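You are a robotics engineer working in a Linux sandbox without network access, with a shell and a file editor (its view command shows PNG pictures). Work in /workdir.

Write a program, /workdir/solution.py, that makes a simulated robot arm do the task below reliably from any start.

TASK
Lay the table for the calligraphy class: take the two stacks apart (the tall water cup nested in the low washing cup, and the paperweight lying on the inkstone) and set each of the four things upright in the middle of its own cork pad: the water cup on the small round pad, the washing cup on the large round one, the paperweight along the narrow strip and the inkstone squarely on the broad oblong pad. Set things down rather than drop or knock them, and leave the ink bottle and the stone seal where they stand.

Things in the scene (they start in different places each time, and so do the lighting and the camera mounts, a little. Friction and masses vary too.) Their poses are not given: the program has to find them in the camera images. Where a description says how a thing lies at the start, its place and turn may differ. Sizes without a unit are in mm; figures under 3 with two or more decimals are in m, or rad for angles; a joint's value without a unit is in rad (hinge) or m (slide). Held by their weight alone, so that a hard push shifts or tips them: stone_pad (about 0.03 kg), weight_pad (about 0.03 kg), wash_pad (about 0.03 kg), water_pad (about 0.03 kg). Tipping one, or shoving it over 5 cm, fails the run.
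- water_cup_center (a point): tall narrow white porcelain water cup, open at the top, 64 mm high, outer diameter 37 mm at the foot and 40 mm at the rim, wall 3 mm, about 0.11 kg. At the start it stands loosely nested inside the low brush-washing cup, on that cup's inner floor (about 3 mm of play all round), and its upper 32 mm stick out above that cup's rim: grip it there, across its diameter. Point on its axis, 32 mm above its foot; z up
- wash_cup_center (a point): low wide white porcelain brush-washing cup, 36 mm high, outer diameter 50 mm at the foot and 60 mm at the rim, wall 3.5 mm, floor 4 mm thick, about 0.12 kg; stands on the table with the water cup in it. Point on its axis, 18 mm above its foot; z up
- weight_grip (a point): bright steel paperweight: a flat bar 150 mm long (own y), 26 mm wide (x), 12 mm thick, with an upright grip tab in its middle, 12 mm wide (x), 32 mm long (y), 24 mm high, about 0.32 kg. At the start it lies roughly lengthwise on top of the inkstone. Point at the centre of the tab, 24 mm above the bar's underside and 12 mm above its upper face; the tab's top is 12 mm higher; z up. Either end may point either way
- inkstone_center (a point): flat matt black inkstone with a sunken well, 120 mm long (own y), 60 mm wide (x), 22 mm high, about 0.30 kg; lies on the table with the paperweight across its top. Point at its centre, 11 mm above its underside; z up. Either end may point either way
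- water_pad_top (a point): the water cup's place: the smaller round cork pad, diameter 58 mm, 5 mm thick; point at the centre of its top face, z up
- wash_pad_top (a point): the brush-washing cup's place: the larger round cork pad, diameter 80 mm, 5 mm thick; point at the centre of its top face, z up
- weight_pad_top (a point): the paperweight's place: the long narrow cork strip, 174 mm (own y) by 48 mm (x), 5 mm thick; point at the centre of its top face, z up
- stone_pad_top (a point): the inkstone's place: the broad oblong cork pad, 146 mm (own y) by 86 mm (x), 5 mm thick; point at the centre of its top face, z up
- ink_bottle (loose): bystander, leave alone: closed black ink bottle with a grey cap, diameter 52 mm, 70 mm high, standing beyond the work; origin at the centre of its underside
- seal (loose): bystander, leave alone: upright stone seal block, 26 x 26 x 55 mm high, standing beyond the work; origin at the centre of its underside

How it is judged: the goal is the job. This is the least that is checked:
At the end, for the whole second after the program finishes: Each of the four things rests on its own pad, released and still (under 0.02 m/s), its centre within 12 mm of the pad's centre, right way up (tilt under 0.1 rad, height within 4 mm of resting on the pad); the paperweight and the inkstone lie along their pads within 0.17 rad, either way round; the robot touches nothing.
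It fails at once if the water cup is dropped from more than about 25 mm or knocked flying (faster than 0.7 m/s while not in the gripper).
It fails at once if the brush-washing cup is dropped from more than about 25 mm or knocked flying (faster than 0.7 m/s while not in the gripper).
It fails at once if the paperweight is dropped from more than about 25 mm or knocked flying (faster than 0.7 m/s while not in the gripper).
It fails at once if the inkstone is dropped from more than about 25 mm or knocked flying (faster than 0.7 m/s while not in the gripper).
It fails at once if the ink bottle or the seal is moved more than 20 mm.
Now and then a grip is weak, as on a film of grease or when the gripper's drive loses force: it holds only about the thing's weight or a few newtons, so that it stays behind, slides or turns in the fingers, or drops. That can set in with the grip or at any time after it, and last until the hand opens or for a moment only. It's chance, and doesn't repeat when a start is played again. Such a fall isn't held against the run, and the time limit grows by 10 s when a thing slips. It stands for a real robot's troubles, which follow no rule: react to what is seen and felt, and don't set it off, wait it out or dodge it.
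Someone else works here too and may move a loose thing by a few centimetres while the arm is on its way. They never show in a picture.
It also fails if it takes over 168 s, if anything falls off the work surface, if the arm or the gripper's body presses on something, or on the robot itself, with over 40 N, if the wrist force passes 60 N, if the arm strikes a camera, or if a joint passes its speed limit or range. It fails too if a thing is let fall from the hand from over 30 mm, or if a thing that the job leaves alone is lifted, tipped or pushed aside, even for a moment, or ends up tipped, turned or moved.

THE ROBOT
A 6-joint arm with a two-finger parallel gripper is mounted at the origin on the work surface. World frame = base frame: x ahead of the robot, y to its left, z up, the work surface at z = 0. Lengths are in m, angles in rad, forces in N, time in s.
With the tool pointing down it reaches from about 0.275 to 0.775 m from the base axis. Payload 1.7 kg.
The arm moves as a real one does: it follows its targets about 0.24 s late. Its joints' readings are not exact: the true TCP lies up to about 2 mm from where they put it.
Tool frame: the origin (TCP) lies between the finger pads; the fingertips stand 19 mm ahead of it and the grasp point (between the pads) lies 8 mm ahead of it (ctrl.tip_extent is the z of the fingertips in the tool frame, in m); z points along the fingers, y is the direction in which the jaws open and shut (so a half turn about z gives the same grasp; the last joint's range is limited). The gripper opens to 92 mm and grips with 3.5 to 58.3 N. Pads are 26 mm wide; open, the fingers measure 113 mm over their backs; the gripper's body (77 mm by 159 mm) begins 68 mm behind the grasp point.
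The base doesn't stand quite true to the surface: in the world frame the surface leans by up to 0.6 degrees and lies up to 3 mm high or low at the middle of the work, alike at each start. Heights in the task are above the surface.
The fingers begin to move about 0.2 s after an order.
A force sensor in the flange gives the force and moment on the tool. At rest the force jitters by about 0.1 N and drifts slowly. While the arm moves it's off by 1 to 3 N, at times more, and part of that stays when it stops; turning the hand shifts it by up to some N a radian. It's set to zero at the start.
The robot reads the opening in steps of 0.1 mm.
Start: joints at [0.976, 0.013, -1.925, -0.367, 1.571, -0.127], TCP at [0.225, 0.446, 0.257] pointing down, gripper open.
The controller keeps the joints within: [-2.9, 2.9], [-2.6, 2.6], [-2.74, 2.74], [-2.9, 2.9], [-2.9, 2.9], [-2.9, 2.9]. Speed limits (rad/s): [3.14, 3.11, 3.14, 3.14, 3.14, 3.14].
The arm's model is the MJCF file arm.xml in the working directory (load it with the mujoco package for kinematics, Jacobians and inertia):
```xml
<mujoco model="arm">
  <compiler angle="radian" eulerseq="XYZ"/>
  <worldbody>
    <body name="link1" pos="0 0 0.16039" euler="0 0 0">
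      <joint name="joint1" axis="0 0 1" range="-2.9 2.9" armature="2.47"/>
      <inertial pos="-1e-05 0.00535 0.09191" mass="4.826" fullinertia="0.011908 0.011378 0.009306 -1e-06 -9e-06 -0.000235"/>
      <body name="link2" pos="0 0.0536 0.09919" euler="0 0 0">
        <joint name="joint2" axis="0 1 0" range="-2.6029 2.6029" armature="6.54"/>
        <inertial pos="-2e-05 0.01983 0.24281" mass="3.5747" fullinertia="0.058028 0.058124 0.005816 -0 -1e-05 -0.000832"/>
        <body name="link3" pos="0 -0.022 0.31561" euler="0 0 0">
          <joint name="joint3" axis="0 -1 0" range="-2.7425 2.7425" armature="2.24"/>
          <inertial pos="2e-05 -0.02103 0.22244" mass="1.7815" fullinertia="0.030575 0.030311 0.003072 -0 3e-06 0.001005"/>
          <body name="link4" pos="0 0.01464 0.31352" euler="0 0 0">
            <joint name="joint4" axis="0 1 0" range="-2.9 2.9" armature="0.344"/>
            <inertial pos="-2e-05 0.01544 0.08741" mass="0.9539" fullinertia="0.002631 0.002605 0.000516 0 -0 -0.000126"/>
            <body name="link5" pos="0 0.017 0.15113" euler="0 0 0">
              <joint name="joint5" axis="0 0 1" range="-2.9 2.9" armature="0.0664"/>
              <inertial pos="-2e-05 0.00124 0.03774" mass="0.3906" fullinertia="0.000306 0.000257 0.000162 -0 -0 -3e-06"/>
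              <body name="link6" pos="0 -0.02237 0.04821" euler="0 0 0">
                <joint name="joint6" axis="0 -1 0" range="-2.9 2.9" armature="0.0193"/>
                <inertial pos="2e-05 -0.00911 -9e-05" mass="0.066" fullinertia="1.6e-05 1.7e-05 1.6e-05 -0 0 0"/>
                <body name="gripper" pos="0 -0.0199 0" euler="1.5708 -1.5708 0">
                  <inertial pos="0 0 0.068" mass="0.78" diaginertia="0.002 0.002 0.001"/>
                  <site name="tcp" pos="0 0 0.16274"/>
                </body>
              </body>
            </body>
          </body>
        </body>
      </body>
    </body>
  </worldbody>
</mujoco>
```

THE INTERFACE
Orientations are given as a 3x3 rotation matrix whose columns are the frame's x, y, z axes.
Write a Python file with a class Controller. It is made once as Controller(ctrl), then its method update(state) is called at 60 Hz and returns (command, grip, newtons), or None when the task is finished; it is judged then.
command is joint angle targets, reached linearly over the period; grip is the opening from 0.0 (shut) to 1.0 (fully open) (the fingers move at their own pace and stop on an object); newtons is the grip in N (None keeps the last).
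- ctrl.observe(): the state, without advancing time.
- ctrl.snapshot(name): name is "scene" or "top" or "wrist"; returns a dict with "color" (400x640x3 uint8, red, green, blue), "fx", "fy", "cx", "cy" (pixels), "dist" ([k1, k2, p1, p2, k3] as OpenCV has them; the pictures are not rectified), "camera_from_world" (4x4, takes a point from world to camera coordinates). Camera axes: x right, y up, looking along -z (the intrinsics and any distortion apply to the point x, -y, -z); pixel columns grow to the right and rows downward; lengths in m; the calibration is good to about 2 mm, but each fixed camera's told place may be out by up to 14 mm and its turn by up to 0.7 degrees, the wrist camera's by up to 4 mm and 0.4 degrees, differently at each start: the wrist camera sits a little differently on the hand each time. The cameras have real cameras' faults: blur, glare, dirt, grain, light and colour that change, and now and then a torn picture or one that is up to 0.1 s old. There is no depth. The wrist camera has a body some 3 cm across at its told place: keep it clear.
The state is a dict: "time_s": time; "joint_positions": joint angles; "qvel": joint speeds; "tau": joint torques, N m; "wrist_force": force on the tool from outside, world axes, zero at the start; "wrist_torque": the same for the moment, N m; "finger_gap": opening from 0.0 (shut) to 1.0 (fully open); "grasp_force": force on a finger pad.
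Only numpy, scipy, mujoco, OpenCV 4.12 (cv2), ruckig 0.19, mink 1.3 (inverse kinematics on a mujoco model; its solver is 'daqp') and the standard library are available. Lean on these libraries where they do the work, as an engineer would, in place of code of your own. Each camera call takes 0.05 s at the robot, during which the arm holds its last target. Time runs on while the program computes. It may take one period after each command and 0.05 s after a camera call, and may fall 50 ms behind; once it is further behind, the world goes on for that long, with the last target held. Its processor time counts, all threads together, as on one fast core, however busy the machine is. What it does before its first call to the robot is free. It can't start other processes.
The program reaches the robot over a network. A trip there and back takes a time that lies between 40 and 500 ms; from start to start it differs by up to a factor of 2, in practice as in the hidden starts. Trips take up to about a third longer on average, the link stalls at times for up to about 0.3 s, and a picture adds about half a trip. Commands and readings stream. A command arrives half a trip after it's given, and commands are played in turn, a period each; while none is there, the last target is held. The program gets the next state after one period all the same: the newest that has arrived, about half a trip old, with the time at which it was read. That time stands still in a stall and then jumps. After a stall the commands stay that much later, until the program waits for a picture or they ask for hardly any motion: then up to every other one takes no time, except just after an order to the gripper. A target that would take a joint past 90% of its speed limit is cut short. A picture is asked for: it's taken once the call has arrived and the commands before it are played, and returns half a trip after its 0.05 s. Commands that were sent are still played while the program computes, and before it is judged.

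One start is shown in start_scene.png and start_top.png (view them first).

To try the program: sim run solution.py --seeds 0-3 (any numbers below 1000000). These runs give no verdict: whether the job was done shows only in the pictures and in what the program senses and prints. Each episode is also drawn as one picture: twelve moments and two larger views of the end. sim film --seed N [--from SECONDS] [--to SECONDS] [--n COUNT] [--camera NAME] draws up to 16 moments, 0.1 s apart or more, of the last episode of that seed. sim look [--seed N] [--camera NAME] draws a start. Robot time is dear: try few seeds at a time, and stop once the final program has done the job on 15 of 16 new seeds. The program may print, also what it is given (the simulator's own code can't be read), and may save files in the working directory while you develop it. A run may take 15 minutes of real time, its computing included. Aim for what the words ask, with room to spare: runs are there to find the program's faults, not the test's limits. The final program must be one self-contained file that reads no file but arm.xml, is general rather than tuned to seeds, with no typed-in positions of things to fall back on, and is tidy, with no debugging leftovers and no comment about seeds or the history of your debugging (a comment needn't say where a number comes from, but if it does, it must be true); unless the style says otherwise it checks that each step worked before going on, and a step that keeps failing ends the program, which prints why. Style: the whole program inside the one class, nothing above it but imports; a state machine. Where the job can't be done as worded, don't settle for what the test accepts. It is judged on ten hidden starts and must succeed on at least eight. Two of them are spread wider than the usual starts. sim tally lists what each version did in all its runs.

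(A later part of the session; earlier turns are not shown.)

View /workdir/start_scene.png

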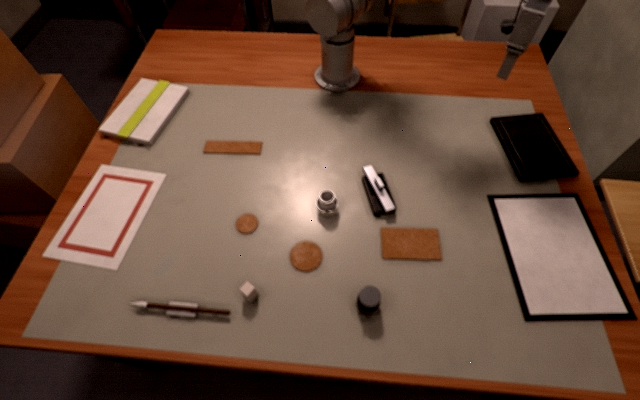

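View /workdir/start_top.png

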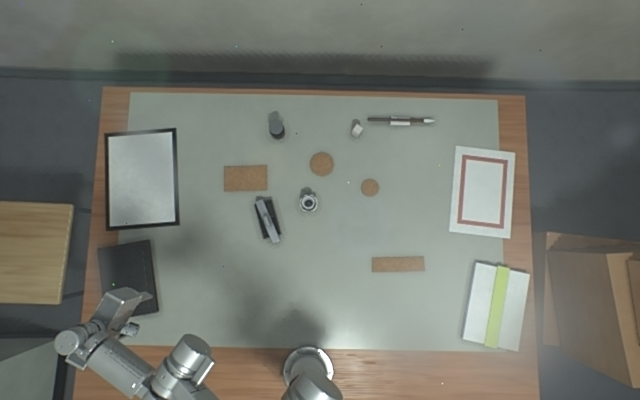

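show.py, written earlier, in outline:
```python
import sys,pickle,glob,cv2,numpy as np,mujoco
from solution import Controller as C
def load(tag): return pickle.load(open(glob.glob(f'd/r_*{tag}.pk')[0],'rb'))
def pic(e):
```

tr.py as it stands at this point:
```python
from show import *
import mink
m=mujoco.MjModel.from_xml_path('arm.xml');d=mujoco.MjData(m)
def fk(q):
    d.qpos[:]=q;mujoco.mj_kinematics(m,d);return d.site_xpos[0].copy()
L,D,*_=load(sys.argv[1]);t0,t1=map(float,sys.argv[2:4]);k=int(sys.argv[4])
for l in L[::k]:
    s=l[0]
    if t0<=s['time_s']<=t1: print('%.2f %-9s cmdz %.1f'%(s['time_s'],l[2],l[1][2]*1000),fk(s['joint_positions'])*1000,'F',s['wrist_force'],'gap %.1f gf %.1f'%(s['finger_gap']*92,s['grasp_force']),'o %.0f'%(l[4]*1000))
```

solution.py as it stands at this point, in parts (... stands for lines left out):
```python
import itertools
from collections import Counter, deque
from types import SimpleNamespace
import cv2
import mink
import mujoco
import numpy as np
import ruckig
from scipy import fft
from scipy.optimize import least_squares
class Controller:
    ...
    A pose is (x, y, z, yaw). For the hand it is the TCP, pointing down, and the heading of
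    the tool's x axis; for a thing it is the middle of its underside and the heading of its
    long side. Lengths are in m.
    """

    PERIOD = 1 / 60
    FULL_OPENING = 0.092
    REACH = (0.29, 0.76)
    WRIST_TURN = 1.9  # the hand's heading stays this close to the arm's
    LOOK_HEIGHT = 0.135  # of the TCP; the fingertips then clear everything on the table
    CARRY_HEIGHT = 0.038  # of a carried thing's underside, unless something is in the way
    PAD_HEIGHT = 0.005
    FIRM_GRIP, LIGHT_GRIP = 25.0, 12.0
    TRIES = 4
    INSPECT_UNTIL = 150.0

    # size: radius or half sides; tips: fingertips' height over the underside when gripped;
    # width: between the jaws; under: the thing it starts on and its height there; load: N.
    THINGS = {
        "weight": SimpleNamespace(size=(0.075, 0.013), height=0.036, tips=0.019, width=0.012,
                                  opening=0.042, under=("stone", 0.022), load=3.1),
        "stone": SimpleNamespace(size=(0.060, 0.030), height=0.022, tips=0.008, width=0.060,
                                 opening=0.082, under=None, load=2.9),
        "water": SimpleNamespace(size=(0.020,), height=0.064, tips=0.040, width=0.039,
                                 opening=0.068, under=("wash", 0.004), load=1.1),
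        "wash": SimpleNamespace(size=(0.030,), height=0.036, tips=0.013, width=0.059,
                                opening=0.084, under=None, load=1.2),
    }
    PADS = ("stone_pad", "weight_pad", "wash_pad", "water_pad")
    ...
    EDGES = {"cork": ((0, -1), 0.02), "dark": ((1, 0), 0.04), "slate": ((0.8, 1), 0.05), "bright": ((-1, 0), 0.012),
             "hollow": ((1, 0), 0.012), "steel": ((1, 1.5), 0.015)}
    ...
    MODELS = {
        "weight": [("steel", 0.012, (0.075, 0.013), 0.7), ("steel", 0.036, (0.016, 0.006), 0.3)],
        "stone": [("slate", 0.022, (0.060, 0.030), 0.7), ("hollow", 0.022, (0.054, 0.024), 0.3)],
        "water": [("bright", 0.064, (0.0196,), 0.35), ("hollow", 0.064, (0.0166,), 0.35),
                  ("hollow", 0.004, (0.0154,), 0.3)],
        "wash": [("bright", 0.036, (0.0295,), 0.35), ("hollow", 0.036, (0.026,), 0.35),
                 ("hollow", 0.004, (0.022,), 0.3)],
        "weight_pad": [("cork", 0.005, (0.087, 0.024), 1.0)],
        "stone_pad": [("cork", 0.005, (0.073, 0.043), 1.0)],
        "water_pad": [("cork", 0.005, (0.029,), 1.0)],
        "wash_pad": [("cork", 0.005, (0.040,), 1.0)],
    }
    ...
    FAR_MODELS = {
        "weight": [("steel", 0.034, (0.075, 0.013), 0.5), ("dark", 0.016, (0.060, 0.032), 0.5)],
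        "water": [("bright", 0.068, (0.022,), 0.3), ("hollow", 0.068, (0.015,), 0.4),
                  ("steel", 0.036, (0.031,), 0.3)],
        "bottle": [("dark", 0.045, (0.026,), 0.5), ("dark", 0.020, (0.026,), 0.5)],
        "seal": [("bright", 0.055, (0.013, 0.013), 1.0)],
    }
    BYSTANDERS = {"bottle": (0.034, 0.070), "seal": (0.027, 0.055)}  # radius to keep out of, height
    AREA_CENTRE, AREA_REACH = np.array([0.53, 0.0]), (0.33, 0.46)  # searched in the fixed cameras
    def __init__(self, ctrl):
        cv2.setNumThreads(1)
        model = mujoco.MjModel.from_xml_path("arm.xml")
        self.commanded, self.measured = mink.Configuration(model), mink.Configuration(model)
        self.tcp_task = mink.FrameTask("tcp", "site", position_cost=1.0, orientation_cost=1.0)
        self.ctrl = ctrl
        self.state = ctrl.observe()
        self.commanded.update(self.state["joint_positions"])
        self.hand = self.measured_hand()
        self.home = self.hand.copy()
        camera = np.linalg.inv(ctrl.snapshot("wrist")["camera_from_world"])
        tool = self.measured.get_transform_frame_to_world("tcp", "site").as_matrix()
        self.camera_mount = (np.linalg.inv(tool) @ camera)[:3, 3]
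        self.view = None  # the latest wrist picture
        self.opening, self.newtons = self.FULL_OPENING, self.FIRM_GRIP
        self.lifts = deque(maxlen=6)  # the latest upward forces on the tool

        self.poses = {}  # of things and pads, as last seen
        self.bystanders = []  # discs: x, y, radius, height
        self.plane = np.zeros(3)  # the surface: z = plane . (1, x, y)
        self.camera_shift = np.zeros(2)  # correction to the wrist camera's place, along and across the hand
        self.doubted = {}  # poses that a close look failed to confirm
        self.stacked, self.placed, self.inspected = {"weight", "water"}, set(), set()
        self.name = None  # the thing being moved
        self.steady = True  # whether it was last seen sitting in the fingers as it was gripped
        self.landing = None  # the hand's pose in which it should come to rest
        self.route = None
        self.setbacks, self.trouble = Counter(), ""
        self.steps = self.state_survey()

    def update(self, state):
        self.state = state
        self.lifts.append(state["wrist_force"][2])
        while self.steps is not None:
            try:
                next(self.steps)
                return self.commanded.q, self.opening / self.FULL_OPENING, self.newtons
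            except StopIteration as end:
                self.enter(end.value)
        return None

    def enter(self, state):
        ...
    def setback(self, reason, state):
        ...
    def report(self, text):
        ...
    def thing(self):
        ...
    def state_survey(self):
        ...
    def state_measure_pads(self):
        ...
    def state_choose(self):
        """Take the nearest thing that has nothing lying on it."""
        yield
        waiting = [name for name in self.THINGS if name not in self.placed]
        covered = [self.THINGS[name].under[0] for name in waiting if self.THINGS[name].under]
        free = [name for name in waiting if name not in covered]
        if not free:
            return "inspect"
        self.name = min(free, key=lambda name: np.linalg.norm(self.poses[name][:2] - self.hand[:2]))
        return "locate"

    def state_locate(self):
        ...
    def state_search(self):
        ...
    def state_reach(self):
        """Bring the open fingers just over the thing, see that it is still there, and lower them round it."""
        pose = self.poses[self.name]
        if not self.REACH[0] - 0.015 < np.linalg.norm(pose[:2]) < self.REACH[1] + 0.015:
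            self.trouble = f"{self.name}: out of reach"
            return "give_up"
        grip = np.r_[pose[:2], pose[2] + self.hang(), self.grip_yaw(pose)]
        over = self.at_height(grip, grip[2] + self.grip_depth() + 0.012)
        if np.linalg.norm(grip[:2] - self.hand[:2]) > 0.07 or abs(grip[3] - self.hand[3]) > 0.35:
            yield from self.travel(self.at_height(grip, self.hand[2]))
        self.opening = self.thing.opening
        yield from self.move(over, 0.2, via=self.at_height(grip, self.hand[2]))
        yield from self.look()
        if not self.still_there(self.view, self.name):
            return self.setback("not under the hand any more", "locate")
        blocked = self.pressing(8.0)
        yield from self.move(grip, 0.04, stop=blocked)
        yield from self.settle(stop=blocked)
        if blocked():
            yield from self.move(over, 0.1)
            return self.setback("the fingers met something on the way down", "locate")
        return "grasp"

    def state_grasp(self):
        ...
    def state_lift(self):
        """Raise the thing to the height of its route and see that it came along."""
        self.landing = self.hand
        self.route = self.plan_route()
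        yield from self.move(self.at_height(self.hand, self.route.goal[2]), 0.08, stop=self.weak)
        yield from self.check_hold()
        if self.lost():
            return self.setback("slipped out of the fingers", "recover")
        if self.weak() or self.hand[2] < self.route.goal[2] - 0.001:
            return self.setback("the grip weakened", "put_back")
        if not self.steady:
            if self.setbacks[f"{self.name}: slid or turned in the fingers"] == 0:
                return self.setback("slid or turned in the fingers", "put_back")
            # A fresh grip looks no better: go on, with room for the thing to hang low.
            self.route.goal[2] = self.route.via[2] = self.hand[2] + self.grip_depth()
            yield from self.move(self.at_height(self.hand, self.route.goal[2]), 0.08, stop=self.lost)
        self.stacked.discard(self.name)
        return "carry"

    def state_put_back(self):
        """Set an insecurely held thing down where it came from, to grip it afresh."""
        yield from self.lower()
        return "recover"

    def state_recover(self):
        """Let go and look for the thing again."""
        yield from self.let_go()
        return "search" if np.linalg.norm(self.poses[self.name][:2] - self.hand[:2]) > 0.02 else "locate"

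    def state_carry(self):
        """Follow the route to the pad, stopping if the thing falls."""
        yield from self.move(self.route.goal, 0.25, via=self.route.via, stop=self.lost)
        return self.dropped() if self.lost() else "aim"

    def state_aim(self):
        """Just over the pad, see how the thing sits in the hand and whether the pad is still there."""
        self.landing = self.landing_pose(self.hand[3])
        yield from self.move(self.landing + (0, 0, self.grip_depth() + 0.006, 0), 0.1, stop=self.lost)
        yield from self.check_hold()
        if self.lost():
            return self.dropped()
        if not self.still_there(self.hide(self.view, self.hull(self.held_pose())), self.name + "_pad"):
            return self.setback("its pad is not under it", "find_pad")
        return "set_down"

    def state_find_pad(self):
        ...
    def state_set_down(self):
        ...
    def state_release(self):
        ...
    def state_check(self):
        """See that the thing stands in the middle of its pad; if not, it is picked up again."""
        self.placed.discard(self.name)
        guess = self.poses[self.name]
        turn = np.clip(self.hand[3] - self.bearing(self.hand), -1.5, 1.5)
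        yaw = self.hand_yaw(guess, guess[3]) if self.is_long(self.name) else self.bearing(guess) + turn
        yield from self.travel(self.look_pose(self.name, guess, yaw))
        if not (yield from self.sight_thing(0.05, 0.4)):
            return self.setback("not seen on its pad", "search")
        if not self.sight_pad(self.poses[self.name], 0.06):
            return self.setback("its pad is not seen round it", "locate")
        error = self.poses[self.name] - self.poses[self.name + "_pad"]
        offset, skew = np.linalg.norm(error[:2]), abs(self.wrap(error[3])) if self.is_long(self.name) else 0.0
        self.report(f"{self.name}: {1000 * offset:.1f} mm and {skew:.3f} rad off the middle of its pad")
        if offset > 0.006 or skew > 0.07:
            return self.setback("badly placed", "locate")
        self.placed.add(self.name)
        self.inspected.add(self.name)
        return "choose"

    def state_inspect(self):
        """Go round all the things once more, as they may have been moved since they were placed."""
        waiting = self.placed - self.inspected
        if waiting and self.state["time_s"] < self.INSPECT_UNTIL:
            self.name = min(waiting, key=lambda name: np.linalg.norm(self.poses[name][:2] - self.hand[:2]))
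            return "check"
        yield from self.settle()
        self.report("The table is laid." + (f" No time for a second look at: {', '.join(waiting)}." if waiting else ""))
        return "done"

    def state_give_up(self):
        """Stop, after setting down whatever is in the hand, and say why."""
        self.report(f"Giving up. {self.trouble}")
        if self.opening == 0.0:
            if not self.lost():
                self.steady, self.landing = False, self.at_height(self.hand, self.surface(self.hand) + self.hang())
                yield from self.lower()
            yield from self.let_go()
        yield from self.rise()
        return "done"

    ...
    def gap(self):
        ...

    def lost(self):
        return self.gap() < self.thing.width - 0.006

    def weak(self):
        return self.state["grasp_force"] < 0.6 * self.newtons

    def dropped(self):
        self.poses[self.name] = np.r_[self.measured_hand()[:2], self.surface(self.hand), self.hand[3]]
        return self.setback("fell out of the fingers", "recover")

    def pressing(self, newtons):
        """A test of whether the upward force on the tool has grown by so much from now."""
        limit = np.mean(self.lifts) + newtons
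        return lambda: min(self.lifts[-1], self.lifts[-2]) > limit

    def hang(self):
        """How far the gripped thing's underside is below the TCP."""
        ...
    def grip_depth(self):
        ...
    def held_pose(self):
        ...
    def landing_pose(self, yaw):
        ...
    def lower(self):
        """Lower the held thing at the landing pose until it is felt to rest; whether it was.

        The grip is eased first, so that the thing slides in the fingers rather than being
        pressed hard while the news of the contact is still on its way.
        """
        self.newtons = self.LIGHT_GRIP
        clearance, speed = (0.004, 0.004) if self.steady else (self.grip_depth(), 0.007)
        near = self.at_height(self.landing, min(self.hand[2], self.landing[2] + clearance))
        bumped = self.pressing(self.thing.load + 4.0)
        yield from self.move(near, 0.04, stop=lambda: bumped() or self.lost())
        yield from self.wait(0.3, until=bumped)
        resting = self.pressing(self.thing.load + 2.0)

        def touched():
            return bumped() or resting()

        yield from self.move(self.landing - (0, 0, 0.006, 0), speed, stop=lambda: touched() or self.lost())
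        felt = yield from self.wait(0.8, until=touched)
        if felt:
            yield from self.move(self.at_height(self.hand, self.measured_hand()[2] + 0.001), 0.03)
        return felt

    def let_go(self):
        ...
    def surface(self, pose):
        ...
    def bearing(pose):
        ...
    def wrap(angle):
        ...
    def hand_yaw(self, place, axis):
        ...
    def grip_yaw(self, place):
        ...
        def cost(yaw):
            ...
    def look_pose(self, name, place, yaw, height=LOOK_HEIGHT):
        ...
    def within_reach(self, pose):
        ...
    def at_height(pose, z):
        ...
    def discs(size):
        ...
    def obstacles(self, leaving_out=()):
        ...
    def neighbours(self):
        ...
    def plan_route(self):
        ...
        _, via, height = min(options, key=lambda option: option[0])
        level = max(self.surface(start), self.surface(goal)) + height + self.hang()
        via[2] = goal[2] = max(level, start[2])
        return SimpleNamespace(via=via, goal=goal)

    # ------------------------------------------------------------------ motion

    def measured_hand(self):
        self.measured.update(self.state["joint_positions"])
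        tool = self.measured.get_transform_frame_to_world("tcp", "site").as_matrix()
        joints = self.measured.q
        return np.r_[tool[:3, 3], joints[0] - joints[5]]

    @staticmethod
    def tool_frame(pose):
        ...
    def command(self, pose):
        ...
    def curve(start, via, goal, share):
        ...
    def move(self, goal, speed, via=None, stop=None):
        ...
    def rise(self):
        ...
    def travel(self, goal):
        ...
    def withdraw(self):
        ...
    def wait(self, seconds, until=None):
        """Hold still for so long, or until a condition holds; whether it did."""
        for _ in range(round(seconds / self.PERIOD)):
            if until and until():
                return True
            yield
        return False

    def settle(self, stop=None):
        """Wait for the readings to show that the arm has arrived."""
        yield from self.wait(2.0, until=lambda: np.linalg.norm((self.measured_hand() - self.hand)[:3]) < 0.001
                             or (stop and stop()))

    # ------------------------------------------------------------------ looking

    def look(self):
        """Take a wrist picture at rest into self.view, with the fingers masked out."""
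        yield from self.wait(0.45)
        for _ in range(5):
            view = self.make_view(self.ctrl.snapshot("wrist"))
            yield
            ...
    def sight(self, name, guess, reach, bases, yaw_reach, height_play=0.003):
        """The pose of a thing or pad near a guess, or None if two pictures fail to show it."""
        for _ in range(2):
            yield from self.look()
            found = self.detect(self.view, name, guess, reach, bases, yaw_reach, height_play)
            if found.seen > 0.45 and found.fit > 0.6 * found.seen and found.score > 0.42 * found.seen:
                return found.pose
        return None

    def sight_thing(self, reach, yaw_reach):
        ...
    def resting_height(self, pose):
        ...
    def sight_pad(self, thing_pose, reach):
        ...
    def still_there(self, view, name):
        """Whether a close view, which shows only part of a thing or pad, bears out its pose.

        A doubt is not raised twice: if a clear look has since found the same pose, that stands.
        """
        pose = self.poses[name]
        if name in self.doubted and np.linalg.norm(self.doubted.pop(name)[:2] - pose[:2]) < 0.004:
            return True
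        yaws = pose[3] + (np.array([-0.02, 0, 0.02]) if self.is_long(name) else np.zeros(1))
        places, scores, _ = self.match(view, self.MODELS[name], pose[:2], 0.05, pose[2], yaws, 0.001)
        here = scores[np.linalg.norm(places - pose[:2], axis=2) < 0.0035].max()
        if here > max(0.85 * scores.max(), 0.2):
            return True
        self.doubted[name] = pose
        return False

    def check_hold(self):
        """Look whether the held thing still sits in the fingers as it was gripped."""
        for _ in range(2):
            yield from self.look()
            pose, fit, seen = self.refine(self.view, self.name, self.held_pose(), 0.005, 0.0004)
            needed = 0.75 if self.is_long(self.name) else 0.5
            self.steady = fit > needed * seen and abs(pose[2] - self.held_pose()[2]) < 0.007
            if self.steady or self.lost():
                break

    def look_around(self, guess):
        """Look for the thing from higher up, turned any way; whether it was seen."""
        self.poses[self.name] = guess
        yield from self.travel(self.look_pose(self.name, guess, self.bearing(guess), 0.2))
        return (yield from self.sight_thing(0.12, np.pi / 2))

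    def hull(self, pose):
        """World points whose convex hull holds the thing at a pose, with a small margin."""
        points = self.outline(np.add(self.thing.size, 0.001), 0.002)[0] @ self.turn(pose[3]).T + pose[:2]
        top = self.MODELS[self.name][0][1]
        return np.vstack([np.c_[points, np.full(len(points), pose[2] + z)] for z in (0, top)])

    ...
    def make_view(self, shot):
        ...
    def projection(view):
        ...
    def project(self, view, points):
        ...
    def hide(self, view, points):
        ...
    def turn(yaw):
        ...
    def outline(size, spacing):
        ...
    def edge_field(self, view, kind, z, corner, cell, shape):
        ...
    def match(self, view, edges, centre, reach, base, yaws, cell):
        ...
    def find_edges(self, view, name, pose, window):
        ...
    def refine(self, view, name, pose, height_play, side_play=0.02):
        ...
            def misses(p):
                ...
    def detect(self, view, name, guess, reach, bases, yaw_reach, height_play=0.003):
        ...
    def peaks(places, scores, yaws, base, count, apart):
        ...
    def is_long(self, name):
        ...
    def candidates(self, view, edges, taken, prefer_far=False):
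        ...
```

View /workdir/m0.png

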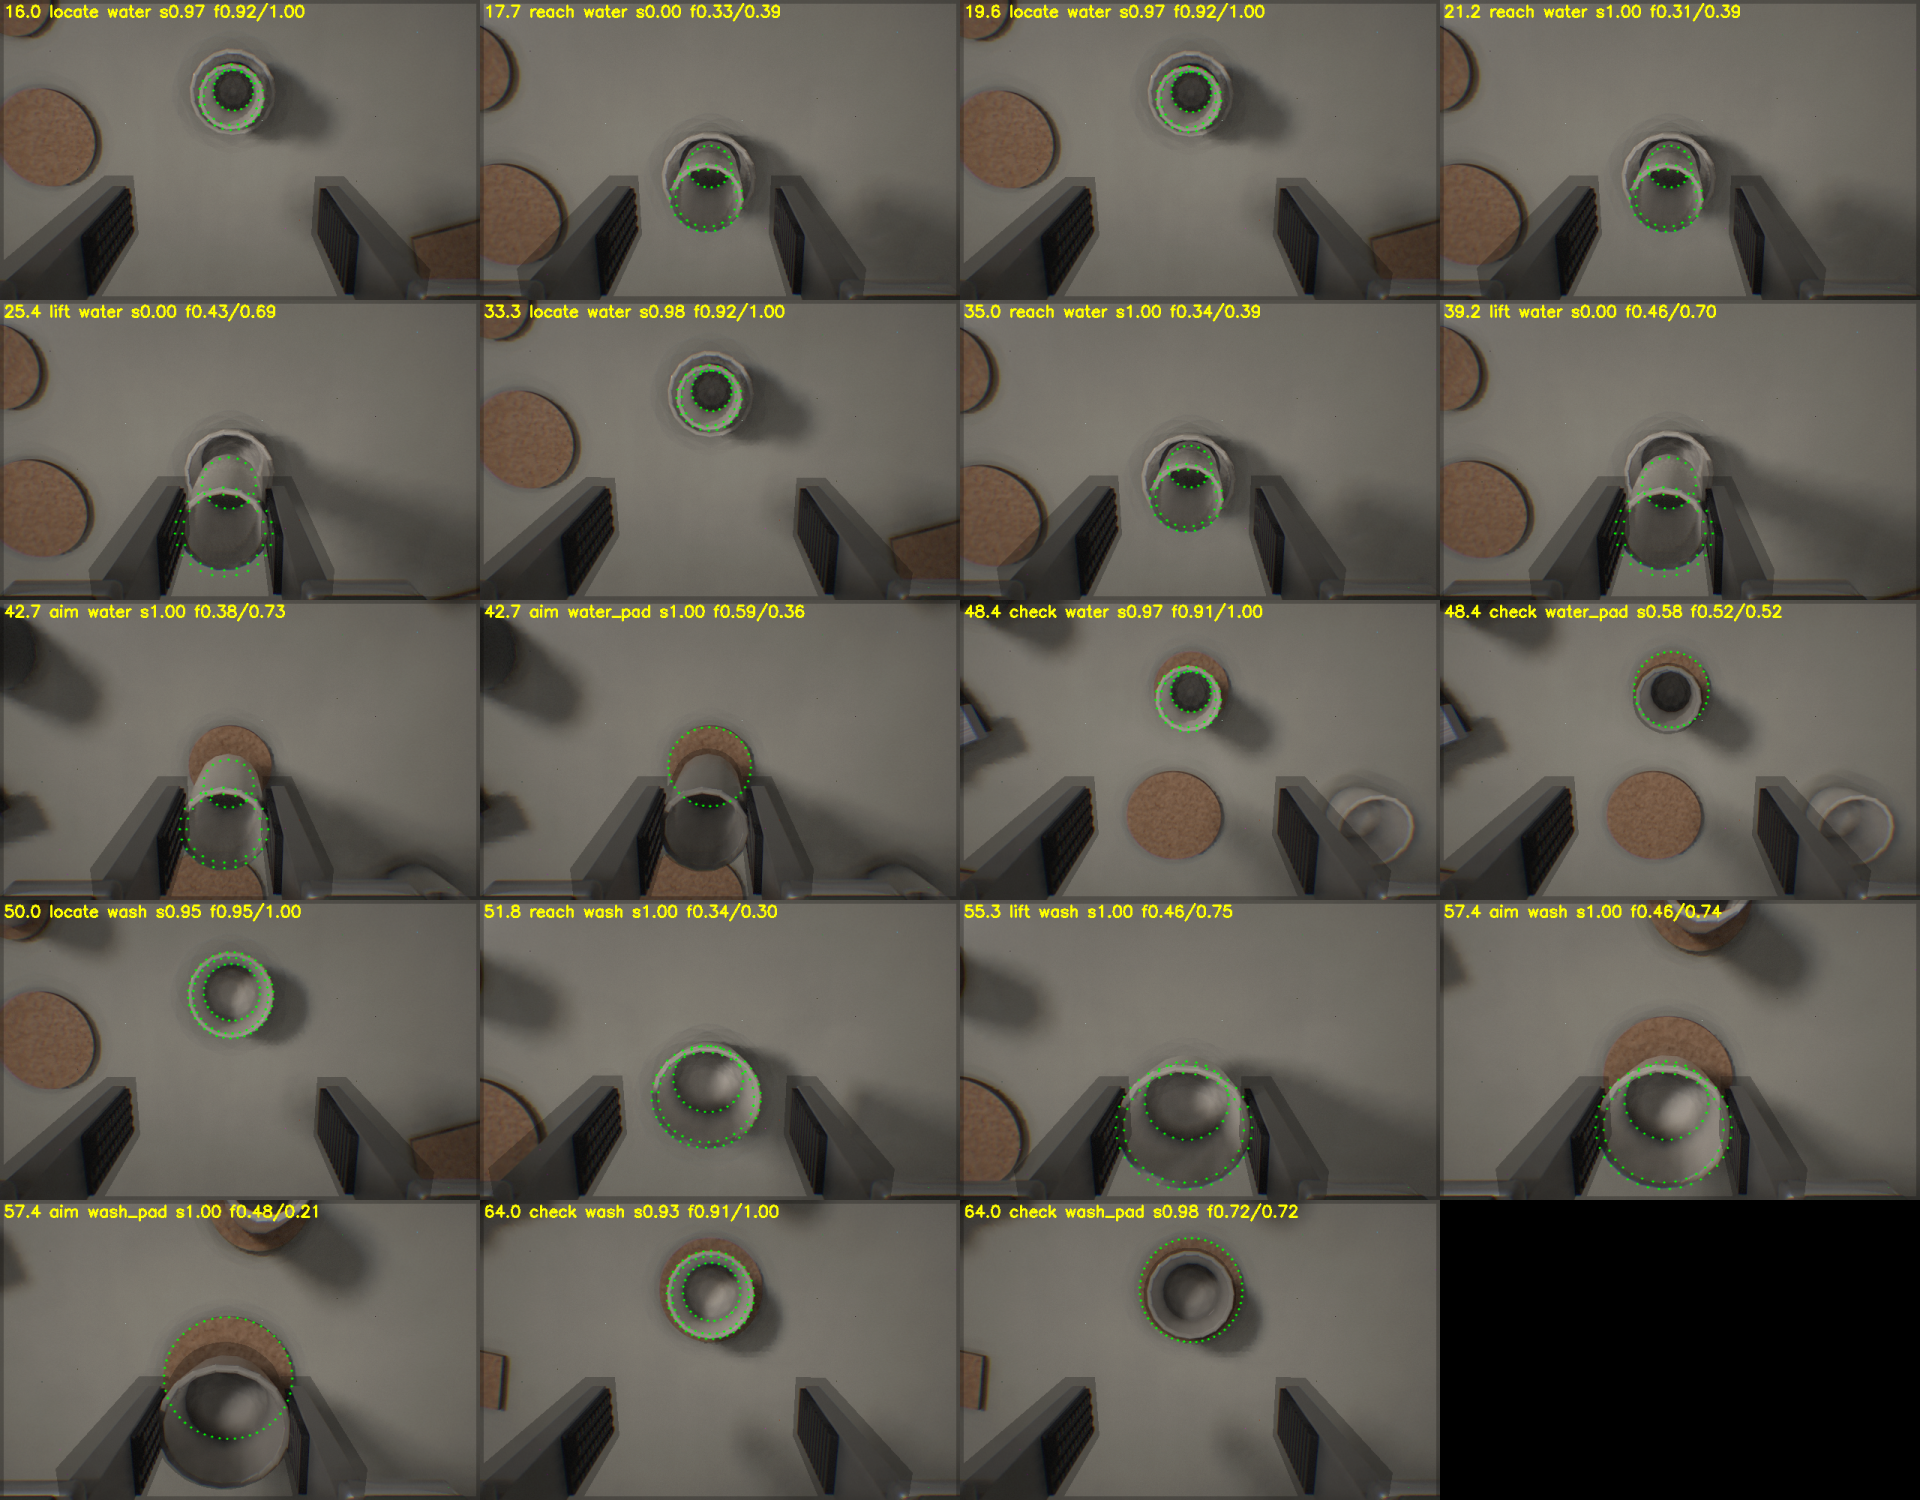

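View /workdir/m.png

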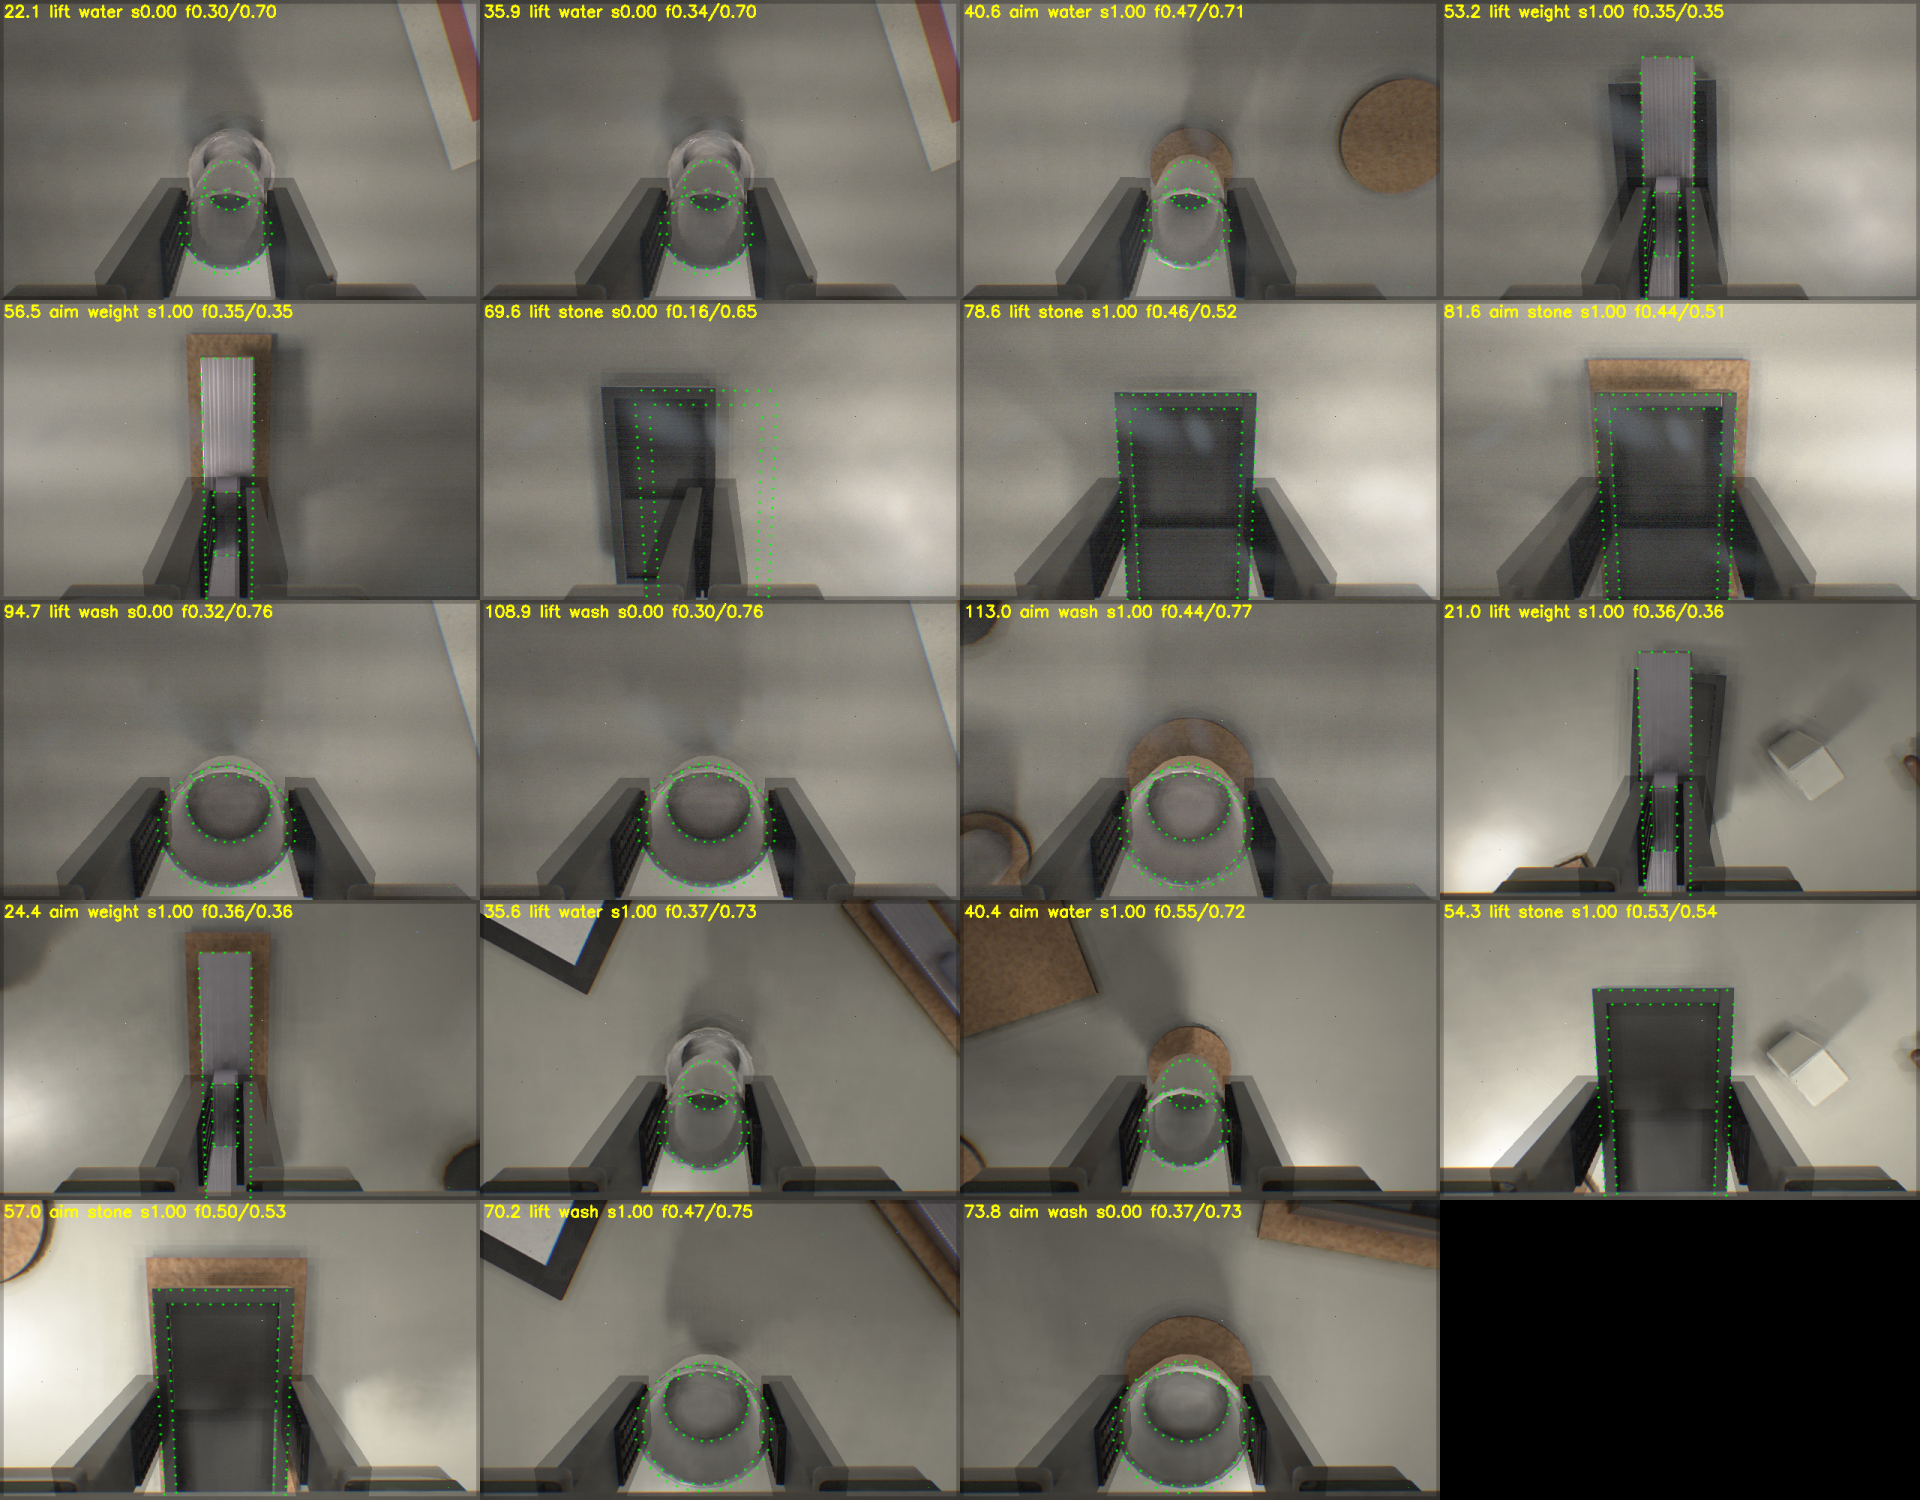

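```bash
cd /workdir; cat > t5.py <<'E'
from show import *
import collections
np.set_printoptions(precision=2)
T=collections.defaultdict(list);F=collections.defaultdict(list)
for f in sorted(glob.glob('d/r_*'))[1:]:
    L,D,pl,*_=pickle.load(open(f,'rb'));o=f[-8:-3];seen=set()
    for e in D:
        if e[0]!='det': continue
        view=v.make_view(e[4]);view.camera=e[5];view.mask=e[6].astype('f4');n=e[3];h=e[8]
        if e[2] in('lift','aim') and n in('water','wash'):
            sags=np.arange(-14,25,2)/1000
            sc=np.array([v.match(view,v.MODELS[n],h[:2],.001,h[2]-v.THINGS[n].tips-.019-s,[h[3]],.001)[1].max() for s in sags])
            o+=' | %s %d %.2f/%.2f'%(n[2],sags[sc.argmax()]*1000,sc[(sags>-.005)&(sags<.007)].max(),sc[(sags<-.009)|(sags>.011)].max())
        if e[2] in('locate','check','measure_pads') and f>'d/r_1799217700' and e[1] not in seen:
            seen.add(e[1]);T[n].append((e[7]['score']/e[7]['seen'],e[7]['fit']/e[7]['seen']))
            if e[2]=='check' and len(seen)%3: continue
            for m in v.THINGS:
                if m==n or (n,m) in(('water','wash'),('weight','stone')): continue
                g=e[7]['pose'].copy();b=pl@[1,*g[:2]]+.002;r=v.detect(view,m,g,.05,[b,b+.02][:1+(m=='weight')],.6)
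                if r.seen>.45: F[m].append((r.score/r.seen,r.fit/r.seen,n,f[-7:-3],round(e[1],1)))
    print(o)
for n in T: a=np.array(T[n]);print(n,len(a),'true low',np.sort(a[:,0])[:4],np.sort(a[:,1])[:4],'false',[(round(float(x[0]),2),round(float(x[1]),2),*x[2:]) for x in sorted(F[n],key=lambda x:-x[0]-x[1])[:6]])
E
python t5.py; python tr.py 5372 34 37 5
```

```text
10725 | t 4 0.33/0.17 | t 4 0.55/0.16 | s 2 0.45/0.28 | s 4 0.45/0.26 | s 2 0.47/0.24 | s 6 0.47/0.24 | s 2 0.48/0.24 | s 2 0.48/0.23 | s 2 0.48/0.25
11338 | t 4 0.33/0.14 | t 6 0.33/0.13 | t 0 0.38/0.10
35360 | t -2 0.21/0.21 | t -2 0.24/0.20 | t -4 0.20/0.18 | t 0 0.26/0.20 | t 0 0.30/0.12 | t 0 0.41/0.16 | t 2 0.33/0.11
22360 | t 0 0.25/0.20 | t 0 0.33/0.13 | s -2 0.41/0.23 | s -2 0.43/0.23
50458 | t 2 0.30/0.14 | t -2 0.31/0.08
58409 | t -2 0.13/0.10 | t -2 0.33/0.19 | t 2 0.49/0.15 | s 0 0.45/0.28 | s 2 0.46/0.25
06628 | t -6 0.24/0.25 | t -2 0.40/0.13 | s -6 0.42/0.35 | s -8 0.35/0.27
08944 | t 2 0.40/0.18 | t -6 0.30/0.16 | s 2 0.43/0.19 | s 0 0.45/0.17
30882 | t 6 0.29/0.20 | t -6 0.28/0.24 | t 6 0.26/0.11 | s -6 0.31/0.24 | s -6 0.24/0.21
59084 | t -6 0.35/0.23 | t -6 0.31/0.23 | t 0 0.39/0.17 | s -6 0.40/0.28 | s -6 0.41/0.27 | s -4 0.39/0.28
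05372 | t 2 0.36/0.12 | t 2 0.37/0.02 | s 2 0.39/0.12 | s 4 0.28/0.20
07231 | t 2 0.38/0.20 | t -2 0.40/0.15 | s 2 0.41/0.22 | s -2 0.47/0.23
stone_pad 9 true low [0.94 0.98 0.99 0.99] [1. 1. 1. 1.] false []
wash_pad 21 true low [0.96 0.97 0.97 0.97] [1. 1. 1. 1.] false []
weight_pad 9 true low [0.95 0.96 0.97 0.98] [1. 1. 1. 1.] false []
water_pad 15 true low [0.97 0.98 0.98 0.98] [1. 1. 1. 1.] false []
weight 26 true low [0.71 0.73 0.76 0.79] [0.9  0.92 0.92 0.93] false [(0.46, 0.89, 'stone_pad', '6628', 12.0), (0.47, 0.86, 'weight_pad', '5372', 13.8), (0.47, 0.84, 'weight_pad', '2360', 11.1), (0.5, 0.82, 'stone', '8409', 84.6), (0.46, 0.85, 'stone', '9084', 86.7), (0.44, 0.87, 'weight_pad', '0882', 3.9)]
water 30 true low [0.6  0.65 0.68 0.7 ] [0.75 0.76 0.81 0.81] false [(0.29, 0.57, 'wash_pad', '0882', 5.7), (0.26, 0.6, 'stone', '8409', 101.9), (0.27, 0.59, 'stone_pad', '8944', 9.8), (0.27, 0.58, 'weight', '9084', 48.4), (0.27, 0.58, 'weight', '0882', 66.3), (0.24, 0.6, 'stone', '9084', 64.4)]
stone 37 true low [0.45 0.45 0.55 0.55] [0.61 0.63 0.63 0.65] false [(0.35, 0.41, 'weight_pad', '8409', 5.1), (0.36, 0.39, 'weight_pad', '9084', 4.0), (0.36, 0.38, 'weight_pad', '0882', 3.9), (0.4, 0.34, 'weight_pad', '2360', 11.1), (0.45, 0.26, 'weight_pad', '6628', 3.8), (0.31, 0.38, 'stone_pad', '6628', 12.0)]
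wash 21 true low [0.8  0.84 0.84 0.85] [0.77 0.77 0.83 0.83] false [(0.29, 0.52, 'weight', '0882', 66.3), (0.31, 0.46, 'stone', '9084', 72.1), (0.23, 0.54, 'weight', '9084', 48.4), (0.25, 0.51, 'weight', '6628', 15.9), (0.26, 0.5, 'stone', '9084', 73.2), (0.27, 0.47, 'weight', '7231', 15.2)]
34.02 grasp     cmdz 58.3 [509.6 176.3  59.1] F [-0.3  0.1  0.2] gap 41.9 gf 0.0 o 0
34.10 grasp     cmdz 58.3 [509.7 176.3  58.9] F [-0.2  0.1  0.6] gap 41.9 gf 0.0 o 0
34.19 grasp     cmdz 58.3 [509.8 176.4  58.8] F [-0.2  0.2  0.8] gap 41.9 gf 0.0 o 0
34.27 grasp     cmdz 58.3 [509.8 176.4  58.7] F [-0.3  0.2  0.6] gap 41.0 gf 0.0 o 0
34.36 grasp     cmdz 58.3 [509.8 176.4  58.6] F [-0.1  0.   0.7] gap 25.5 gf 0.0 o 0
34.43 grasp     cmdz 58.3 [509.8 176.4  58.5] F [0.  0.5 1.2] gap 11.8 gf 25.0 o 0
34.52 grasp     cmdz 58.3 [509.8 176.4  58.5] F [-0.5 -0.1  1.6] gap 11.8 gf 25.0 o 0
34.61 grasp     cmdz 58.3 [509.8 176.4  58.5] F [-0.6 -0.1  1.5] gap 11.8 gf 25.0 o 0
34.69 lift      cmdz 58.3 [509.8 176.4  58.5] F [-0.6  0.   1.5] gap 11.8 gf 25.0 o 0
34.77 lift      cmdz 58.9 [509.8 176.4  58.5] F [-0.7  0.1  1.4] gap 11.8 gf 25.0 o 0
34.86 lift      cmdz 61.5 [509.8 176.4  58.5] F [-0.9 -0.   1.3] gap 11.8 gf 25.0 o 0
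34.94 lift      cmdz 66.0 [509.8 176.4  58.5] F [-0.8 -0.2  1.7] gap 11.8 gf 25.0 o 0
35.02 lift      cmdz 70.6 [509.8 176.4  58.5] F [-0.7  0.1  1.3] gap 11.8 gf 25.0 o 0
35.10 lift      cmdz 73.6 [509.2 176.2  58.6] F [ 0.3  0.1 -1.5] gap 11.9 gf 21.2 o 0
35.19 lift      cmdz 74.3 [508.3 176.   61.2] F [-0.7 -0.3 -2.4] gap 11.8 gf 21.0 o 0
35.27 lift      cmdz 74.3 [508.6 176.1  65.9] F [-0.2 -0.4 -3.8] gap 11.8 gf 25.0 o 0
35.36 lift      cmdz 74.3 [508.9 176.2  69.8] F [-0.1 -0.2 -3. ] gap 11.8 gf 25.0 o 0
35.44 lift      cmdz 74.3 [509.  176.2  71.9] F [-0.5 -0.1 -3.1] gap 11.8 gf 25.0 o 0
35.52 lift      cmdz 74.3 [508.8 176.1  72.6] F [-0.1  0.1 -3.6] gap 11.8 gf 25.0 o 0
35.61 lift      cmdz 74.3 [508.7 176.1  72.8] F [ 0.1  0.2 -3.4] gap 11.8 gf 25.0 o 0
35.84 lift      cmdz 74.3 [509.3 176.2  73.7] F [-0.3  0.2 -3.5] gap 11.8 gf 25.0 o 0
35.92 lift      cmdz 74.3 [509.5 176.3  74. ] F [-0.2  0.1 -3.6] gap 11.8 gf 25.0 o 0
36.16 lift      cmdz 74.3 [509.6 176.3  74.2] F [-0.2 -0.2 -3.7] gap 11.8 gf 25.0 o 0
36.24 carry     cmdz 74.3 [509.7 176.3  74.3] F [-0.2 -0.3 -3.8] gap 11.8 gf 25.0 o 0
36.32 carry     cmdz 74.3 [509.7 176.3  74.3] F [-0.4 -0.1 -3.6] gap 11.8 gf 25.0 o 0
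36.41 carry     cmdz 74.3 [509.7 176.3  74.4] F [-0.4  0.2 -4.1] gap 11.8 gf 25.0 o 0
36.49 carry     cmdz 74.3 [509.7 176.3  75.1] F [ 0.2  0.3 -3.2] gap 11.8 gf 25.0 o 0
36.58 carry     cmdz 74.3 [507.  175.7  75.1] F [-0.2 -0.2 -3.5] gap 11.8 gf 25.0 o 0
36.66 carry     cmdz 74.3 [500.6 174.3  74.7] F [ 0.4  1.1 -4. ] gap 11.8 gf 25.0 o 0
36.73 carry     cmdz 74.3 [492.  171.9  74.3] F [ 0.9  0.3 -3. ] gap 11.8 gf 25.0 o 0
36.83 carry     cmdz 74.3 [479.2 166.7  74.3] F [-1.1  0.3 -3.2] gap 11.8 gf 25.0 o 0
36.91 carry     cmdz 74.3 [465.1 160.2  74.4] F [-0.1  1.3 -2.7] gap 11.8 gf 25.0 o 0
36.98 carry     cmdz 74.3 [451.5 153.6  74.4] F [ 1.2  0.8 -3. ] gap 11.8 gf 25.0 o 0
```

```bash
cd /workdir; python - <<'E'
exec(open('ed.py').read())
rep("REACH = (0.29, 0.76)","REACH = (0.31, 0.75)  # from the base axis, comfortably; a grip may be 25 mm beyond")
rep("self.REACH[0] - 0.015 < np.linalg.norm(pose[:2]) < self.REACH[1] + 0.015","self.REACH[0] - 0.025 < np.linalg.norm(pose[:2]) < self.REACH[1] + 0.025")
rep("self.bearing(guess), 0.2))","self.bearing(guess), 0.19))")
rep("    INSPECT_UNTIL = 150.0\n","    MAX_SAG = 0.0085  # a thing that has slid further down the fingers is gripped afresh\n    LATE = 148.0  # s; after this nothing is begun that could be left undone\n")
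rep("self.INSPECT_UNTIL","self.LATE")
rep("opening=0.082, under=None","opening=0.078, under=None")
rep("        self.steady = True  # whether it was last seen sitting in the fingers as it was gripped\n","        self.sag = 0.0  # how far it may have slid down the fingers\n        self.last_held = self.state  # the latest state with the thing in the fingers\n")
rep('''        self.lifts.append(state["wrist_force"][2])
''','''        self.lifts.append(state["wrist_force"][2])
        if self.name and not self.lost():
            self.last_held = state
''')
rep("self.hand = self.measured_hand()\n","self.hand = self.measured_hand(self.state)\n")
rep('''    def measured_hand(self):
        self.measured.update(self.state["joint_positions"])''','''    def measured_hand(self, state):
        self.measured.update(state["joint_positions"])''')
rep("self.measured_hand()[2] + 0.001","self.measured_hand(self.state)[2] + 0.001")
fn('settle','''
    def settle(self, stop=None):
        """Wait for the readings to show that the arm has arrived."""
        def arrived():
            return np.linalg.norm((self.measured_hand(self.state) - self.hand)[:3]) < 0.001

        yield from self.wait(2.0, until=lambda: arrived() or (stop and stop()))
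''')
fn('dropped','''
    def dropped(self):
        place = self.measured_hand(self.last_held)
        self.poses[self.name] = self.at_height(place, self.surface(place))
        return self.setback("fell out of the fingers", "recover")
''')
rep('''        covered = [self.THINGS[name].under[0] for name in waiting if self.THINGS[name].under]
        free = [name for name in waiting if name not in covered]
''','''        covered = [self.THINGS[name].under[0] for name in self.stacked]
        free = [name for name in self.THINGS if name not in self.placed and name not in covered]
''')
rep("        waiting = [name for name in self.THINGS if name not in self.placed]\n","")
rep("        if not self.steady:\n","        if self.sag > self.MAX_SAG:\n")
rep("self.hand[2] + self.grip_depth()\n","self.hand[2] + self.sag\n")
rep('''to grip it afresh."""
''','''to grip it afresh."""
        self.sag = self.grip_depth()
''')
fn('state_recover','''
    def state_recover(self):
        """Let go and look for the thing again."""
        if not (yield from self.let_go()):
            return self.setback("the fingers did not open", "recover")
        place = self.poses[self.name][:2]
        if np.linalg.norm(place - self.poses[self.name + "_pad"][:2]) < 0.012:
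            return "check"
        return "locate" if np.linalg.norm(place - self.hand[:2]) < 0.01 else "search"
''')
rep('''        yield from self.move(self.route.goal, 0.25, via''','''        speed = 0.25 if self.is_long(self.name) else 0.15  # a cup that falls at speed would topple
        yield from self.move(self.route.goal, speed, via''')
rep('''        """Just over the pad, see how the thing sits in the hand and whether the pad is still there."""
''','''        """Just over the pad, see how the thing sits in the hand and whether the pad is still there.

        At this height the fingers clear the thing if it has fallen, and it can no longer fall out of them.
        """
''')
rep("self.grip_depth() + 0.006, 0)","self.grip_depth(), 0)")
rep('''        if offset > 0.006 or skew > 0.07:
            return self.setback("badly placed", "locate")
''','''        if offset > 0.006 or skew > 0.07:
            if self.state["time_s"] > self.LATE:
                self.trouble = f"{self.name}: badly placed, with no time left to set it right"
                return "give_up"
            return self.setback("badly placed", "locate")
''')
rep("self.steady, self.landing = False, self.at_height(self.hand, self.surface(self.hand) + self.hang())","self.sag = self.grip_depth()\n                self.landing = self.at_height(self.hand, self.surface(self.hand) + self.PAD_HEIGHT + self.hang())")
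rep("clearance, speed = (0.004, 0.004) if self.steady else (self.grip_depth(), 0.007)\n        near = self.at_height(self.landing, min(self.hand[2], self.landing[2] + clearance))",
    "speed = 0.007 if self.sag > self.MAX_SAG else 0.004\n        near = self.at_height(self.landing, min(self.hand[2], self.landing[2] + self.sag + 0.004))")
fn('check_hold','''
    def check_hold(self):
        """See how far the held thing has slid down the fingers; the worst is assumed if it can't be told."""
        pose = self.held_pose()
        for _ in range(2):
            yield from self.look()
            if self.is_long(self.name):  # its sides draw together in the picture
                found, fit, seen = self.refine(self.view, self.name, pose, 0.005, 0.0004)
                self.sag = abs(pose[2] - found[2]) if fit > 0.75 * seen else self.grip_depth()
            else:  # its rim moves up the picture
                sags = np.arange(-0.008, self.grip_depth(), 0.002)
                scores = [self.match(self.view, self.MODELS[self.name], pose[:2], 0.001, pose[2] - sag,
                                     [0.0], 0.001)[1].max() for sag in sags]
                self.sag = max(0.0, sags[np.argmax(scores)]) if max(scores) > 0.1 else self.grip_depth()
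            if self.sag < self.MAX_SAG or self.lost():
                break
''')
rep("""            if found.seen > 0.45 and found.fit > 0.6 * found.seen and found.score > 0.42 * found.seen:""","""            needed = 0.55 if self.is_long(name) else 0.4
            if found.seen > 0.45 and found.fit > 0.62 * found.seen and found.score > needed * found.seen:""")
rep("0.85 * scores.max()","0.8 * scores.max()")
save()
E
sed -i 's/score=float(s.steady)/score=s.sag*1000/' devtail.txt
cat > inject.txt <<'E'
    inj=set()
    def once(s,k):
        k=(k,s.name);r=k not in s.inj;s.inj.add(k);return r
    def state_lift(s):
        if s.once('pad'):
            a=np.random.default_rng(int(s.hand[0]*1e5)).uniform(0,6.28);s.poses[s.name+'_pad']=s.poses[s.name+'_pad']+[.028*np.cos(a),.028*np.sin(a),0,0];print('inject pad',s.name,round(a,1))
        return (yield from super().state_lift())
    def state_reach(s):
        if s.once('thing'):
            a=s.poses[s.name][3]+(0 if s.is_long(s.name) else 2);s.poses[s.name]=s.poses[s.name]+[.018*np.cos(a),.018*np.sin(a),0,0];print('inject thing',s.name)
        return (yield from super().state_reach())
E
cat solution.py devtail.txt inject.txt > dev.py; sim run dev.py --seeds 9-10
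```

```text
seed 9: ran (144.59 s, 1.58 s of it while the program computed)
  peaks (forces smoothed over 0.04 s; joint_speed as a share of its limit): {'wrist_N': 13.26, 'joint_speed': 0.45}; upsets: ['water_pad was moved 22 mm at 2.2 s']
  printed:
    inject thing water
    [ 17.6 s] water: not under the hand any more
    inject pad water 3.3
    [ 31.7 s] water: its pad is not under it
    [ 43.0 s] water: 1.5 mm and 0.000 rad off the middle of its pad
    inject thing weight
    [ 46.5 s] weight: not under the hand any more
    inject pad weight 4.1
    [ 59.0 s] weight: its pad is not under it
    [ 69.0 s] weight: 1.6 mm and 0.002 rad off the middle of its pad
    inject thing wash
    [ 73.5 s] wash: not under the hand any more
    inject pad wash 4.0
    [ 84.4 s] wash: its pad is not under it
    [ 95.7 s] wash: 1.5 mm and 0.000 rad off the middle of its pad
    inject thing stone
    [100.0 s] stone: not under the hand any more
    inject pad stone 4.6
    [109.4 s] stone: slid or turned in the fingers
    [125.2 s] stone: its pad is not under it
    [136.4 s] stone: 2.0 mm and 0.002 rad off the middle of its pad
    [138.4 s] weight: 1.6 mm and 0.001 rad off the middle of its pad
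    [140.5 s] wash: 1.5 mm and 0.000 rad off the middle of its pad
    [143.1 s] water: 1.4 mm and 0.000 rad off the middle of its pad
    [143.1 s] The table is laid.
    log 1799218474150 plane [-0.002   0.0008  0.0051] shift [-0.0015  0.0012]
seed 10: ran (136.87 s, 2.16 s of it while the program computed)
  peaks (forces smoothed over 0.04 s; joint_speed as a share of its limit): {'wrist_N': 12.31, 'joint_speed': 0.48}
  printed:
    inject thing weight
    [ 18.6 s] weight: not under the hand any more
    inject pad weight 1.9
    [ 30.6 s] weight: its pad is not under it
    [ 41.8 s] weight: 1.7 mm and 0.001 rad off the middle of its pad
    inject thing stone
    [ 46.8 s] stone: not under the hand any more
    inject pad stone 4.6
    [ 57.7 s] stone: its pad is not under it
    [ 68.4 s] stone: 2.1 mm and 0.007 rad off the middle of its pad
    inject thing water
    [ 72.8 s] water: not under the hand any more
    inject pad water 1.0
    [ 87.6 s] water: its pad is not under it
    [ 98.7 s] water: 1.3 mm and 0.000 rad off the middle of its pad
    inject thing wash
    [103.3 s] wash: not under the hand any more
    inject pad wash 1.7
    [116.5 s] wash: its pad is not under it
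    [127.7 s] wash: 2.2 mm and 0.000 rad off the middle of its pad
    [129.9 s] stone: 2.3 mm and 0.008 rad off the middle of its pad
    [132.4 s] water: 1.3 mm and 0.000 rad off the middle of its pad
    [135.1 s] weight: 1.6 mm and 0.002 rad off the middle of its pad
    [135.2 s] The table is laid.
    log 1799218463342 plane [-0.0032 -0.0026  0.0048] shift [ 0.0011 -0.0035]
seed 9 drawn, picture: /workdir/pics/film_19_9.png
seed 10 drawn, picture: /workdir/pics/film_19_10.png
2 run
```

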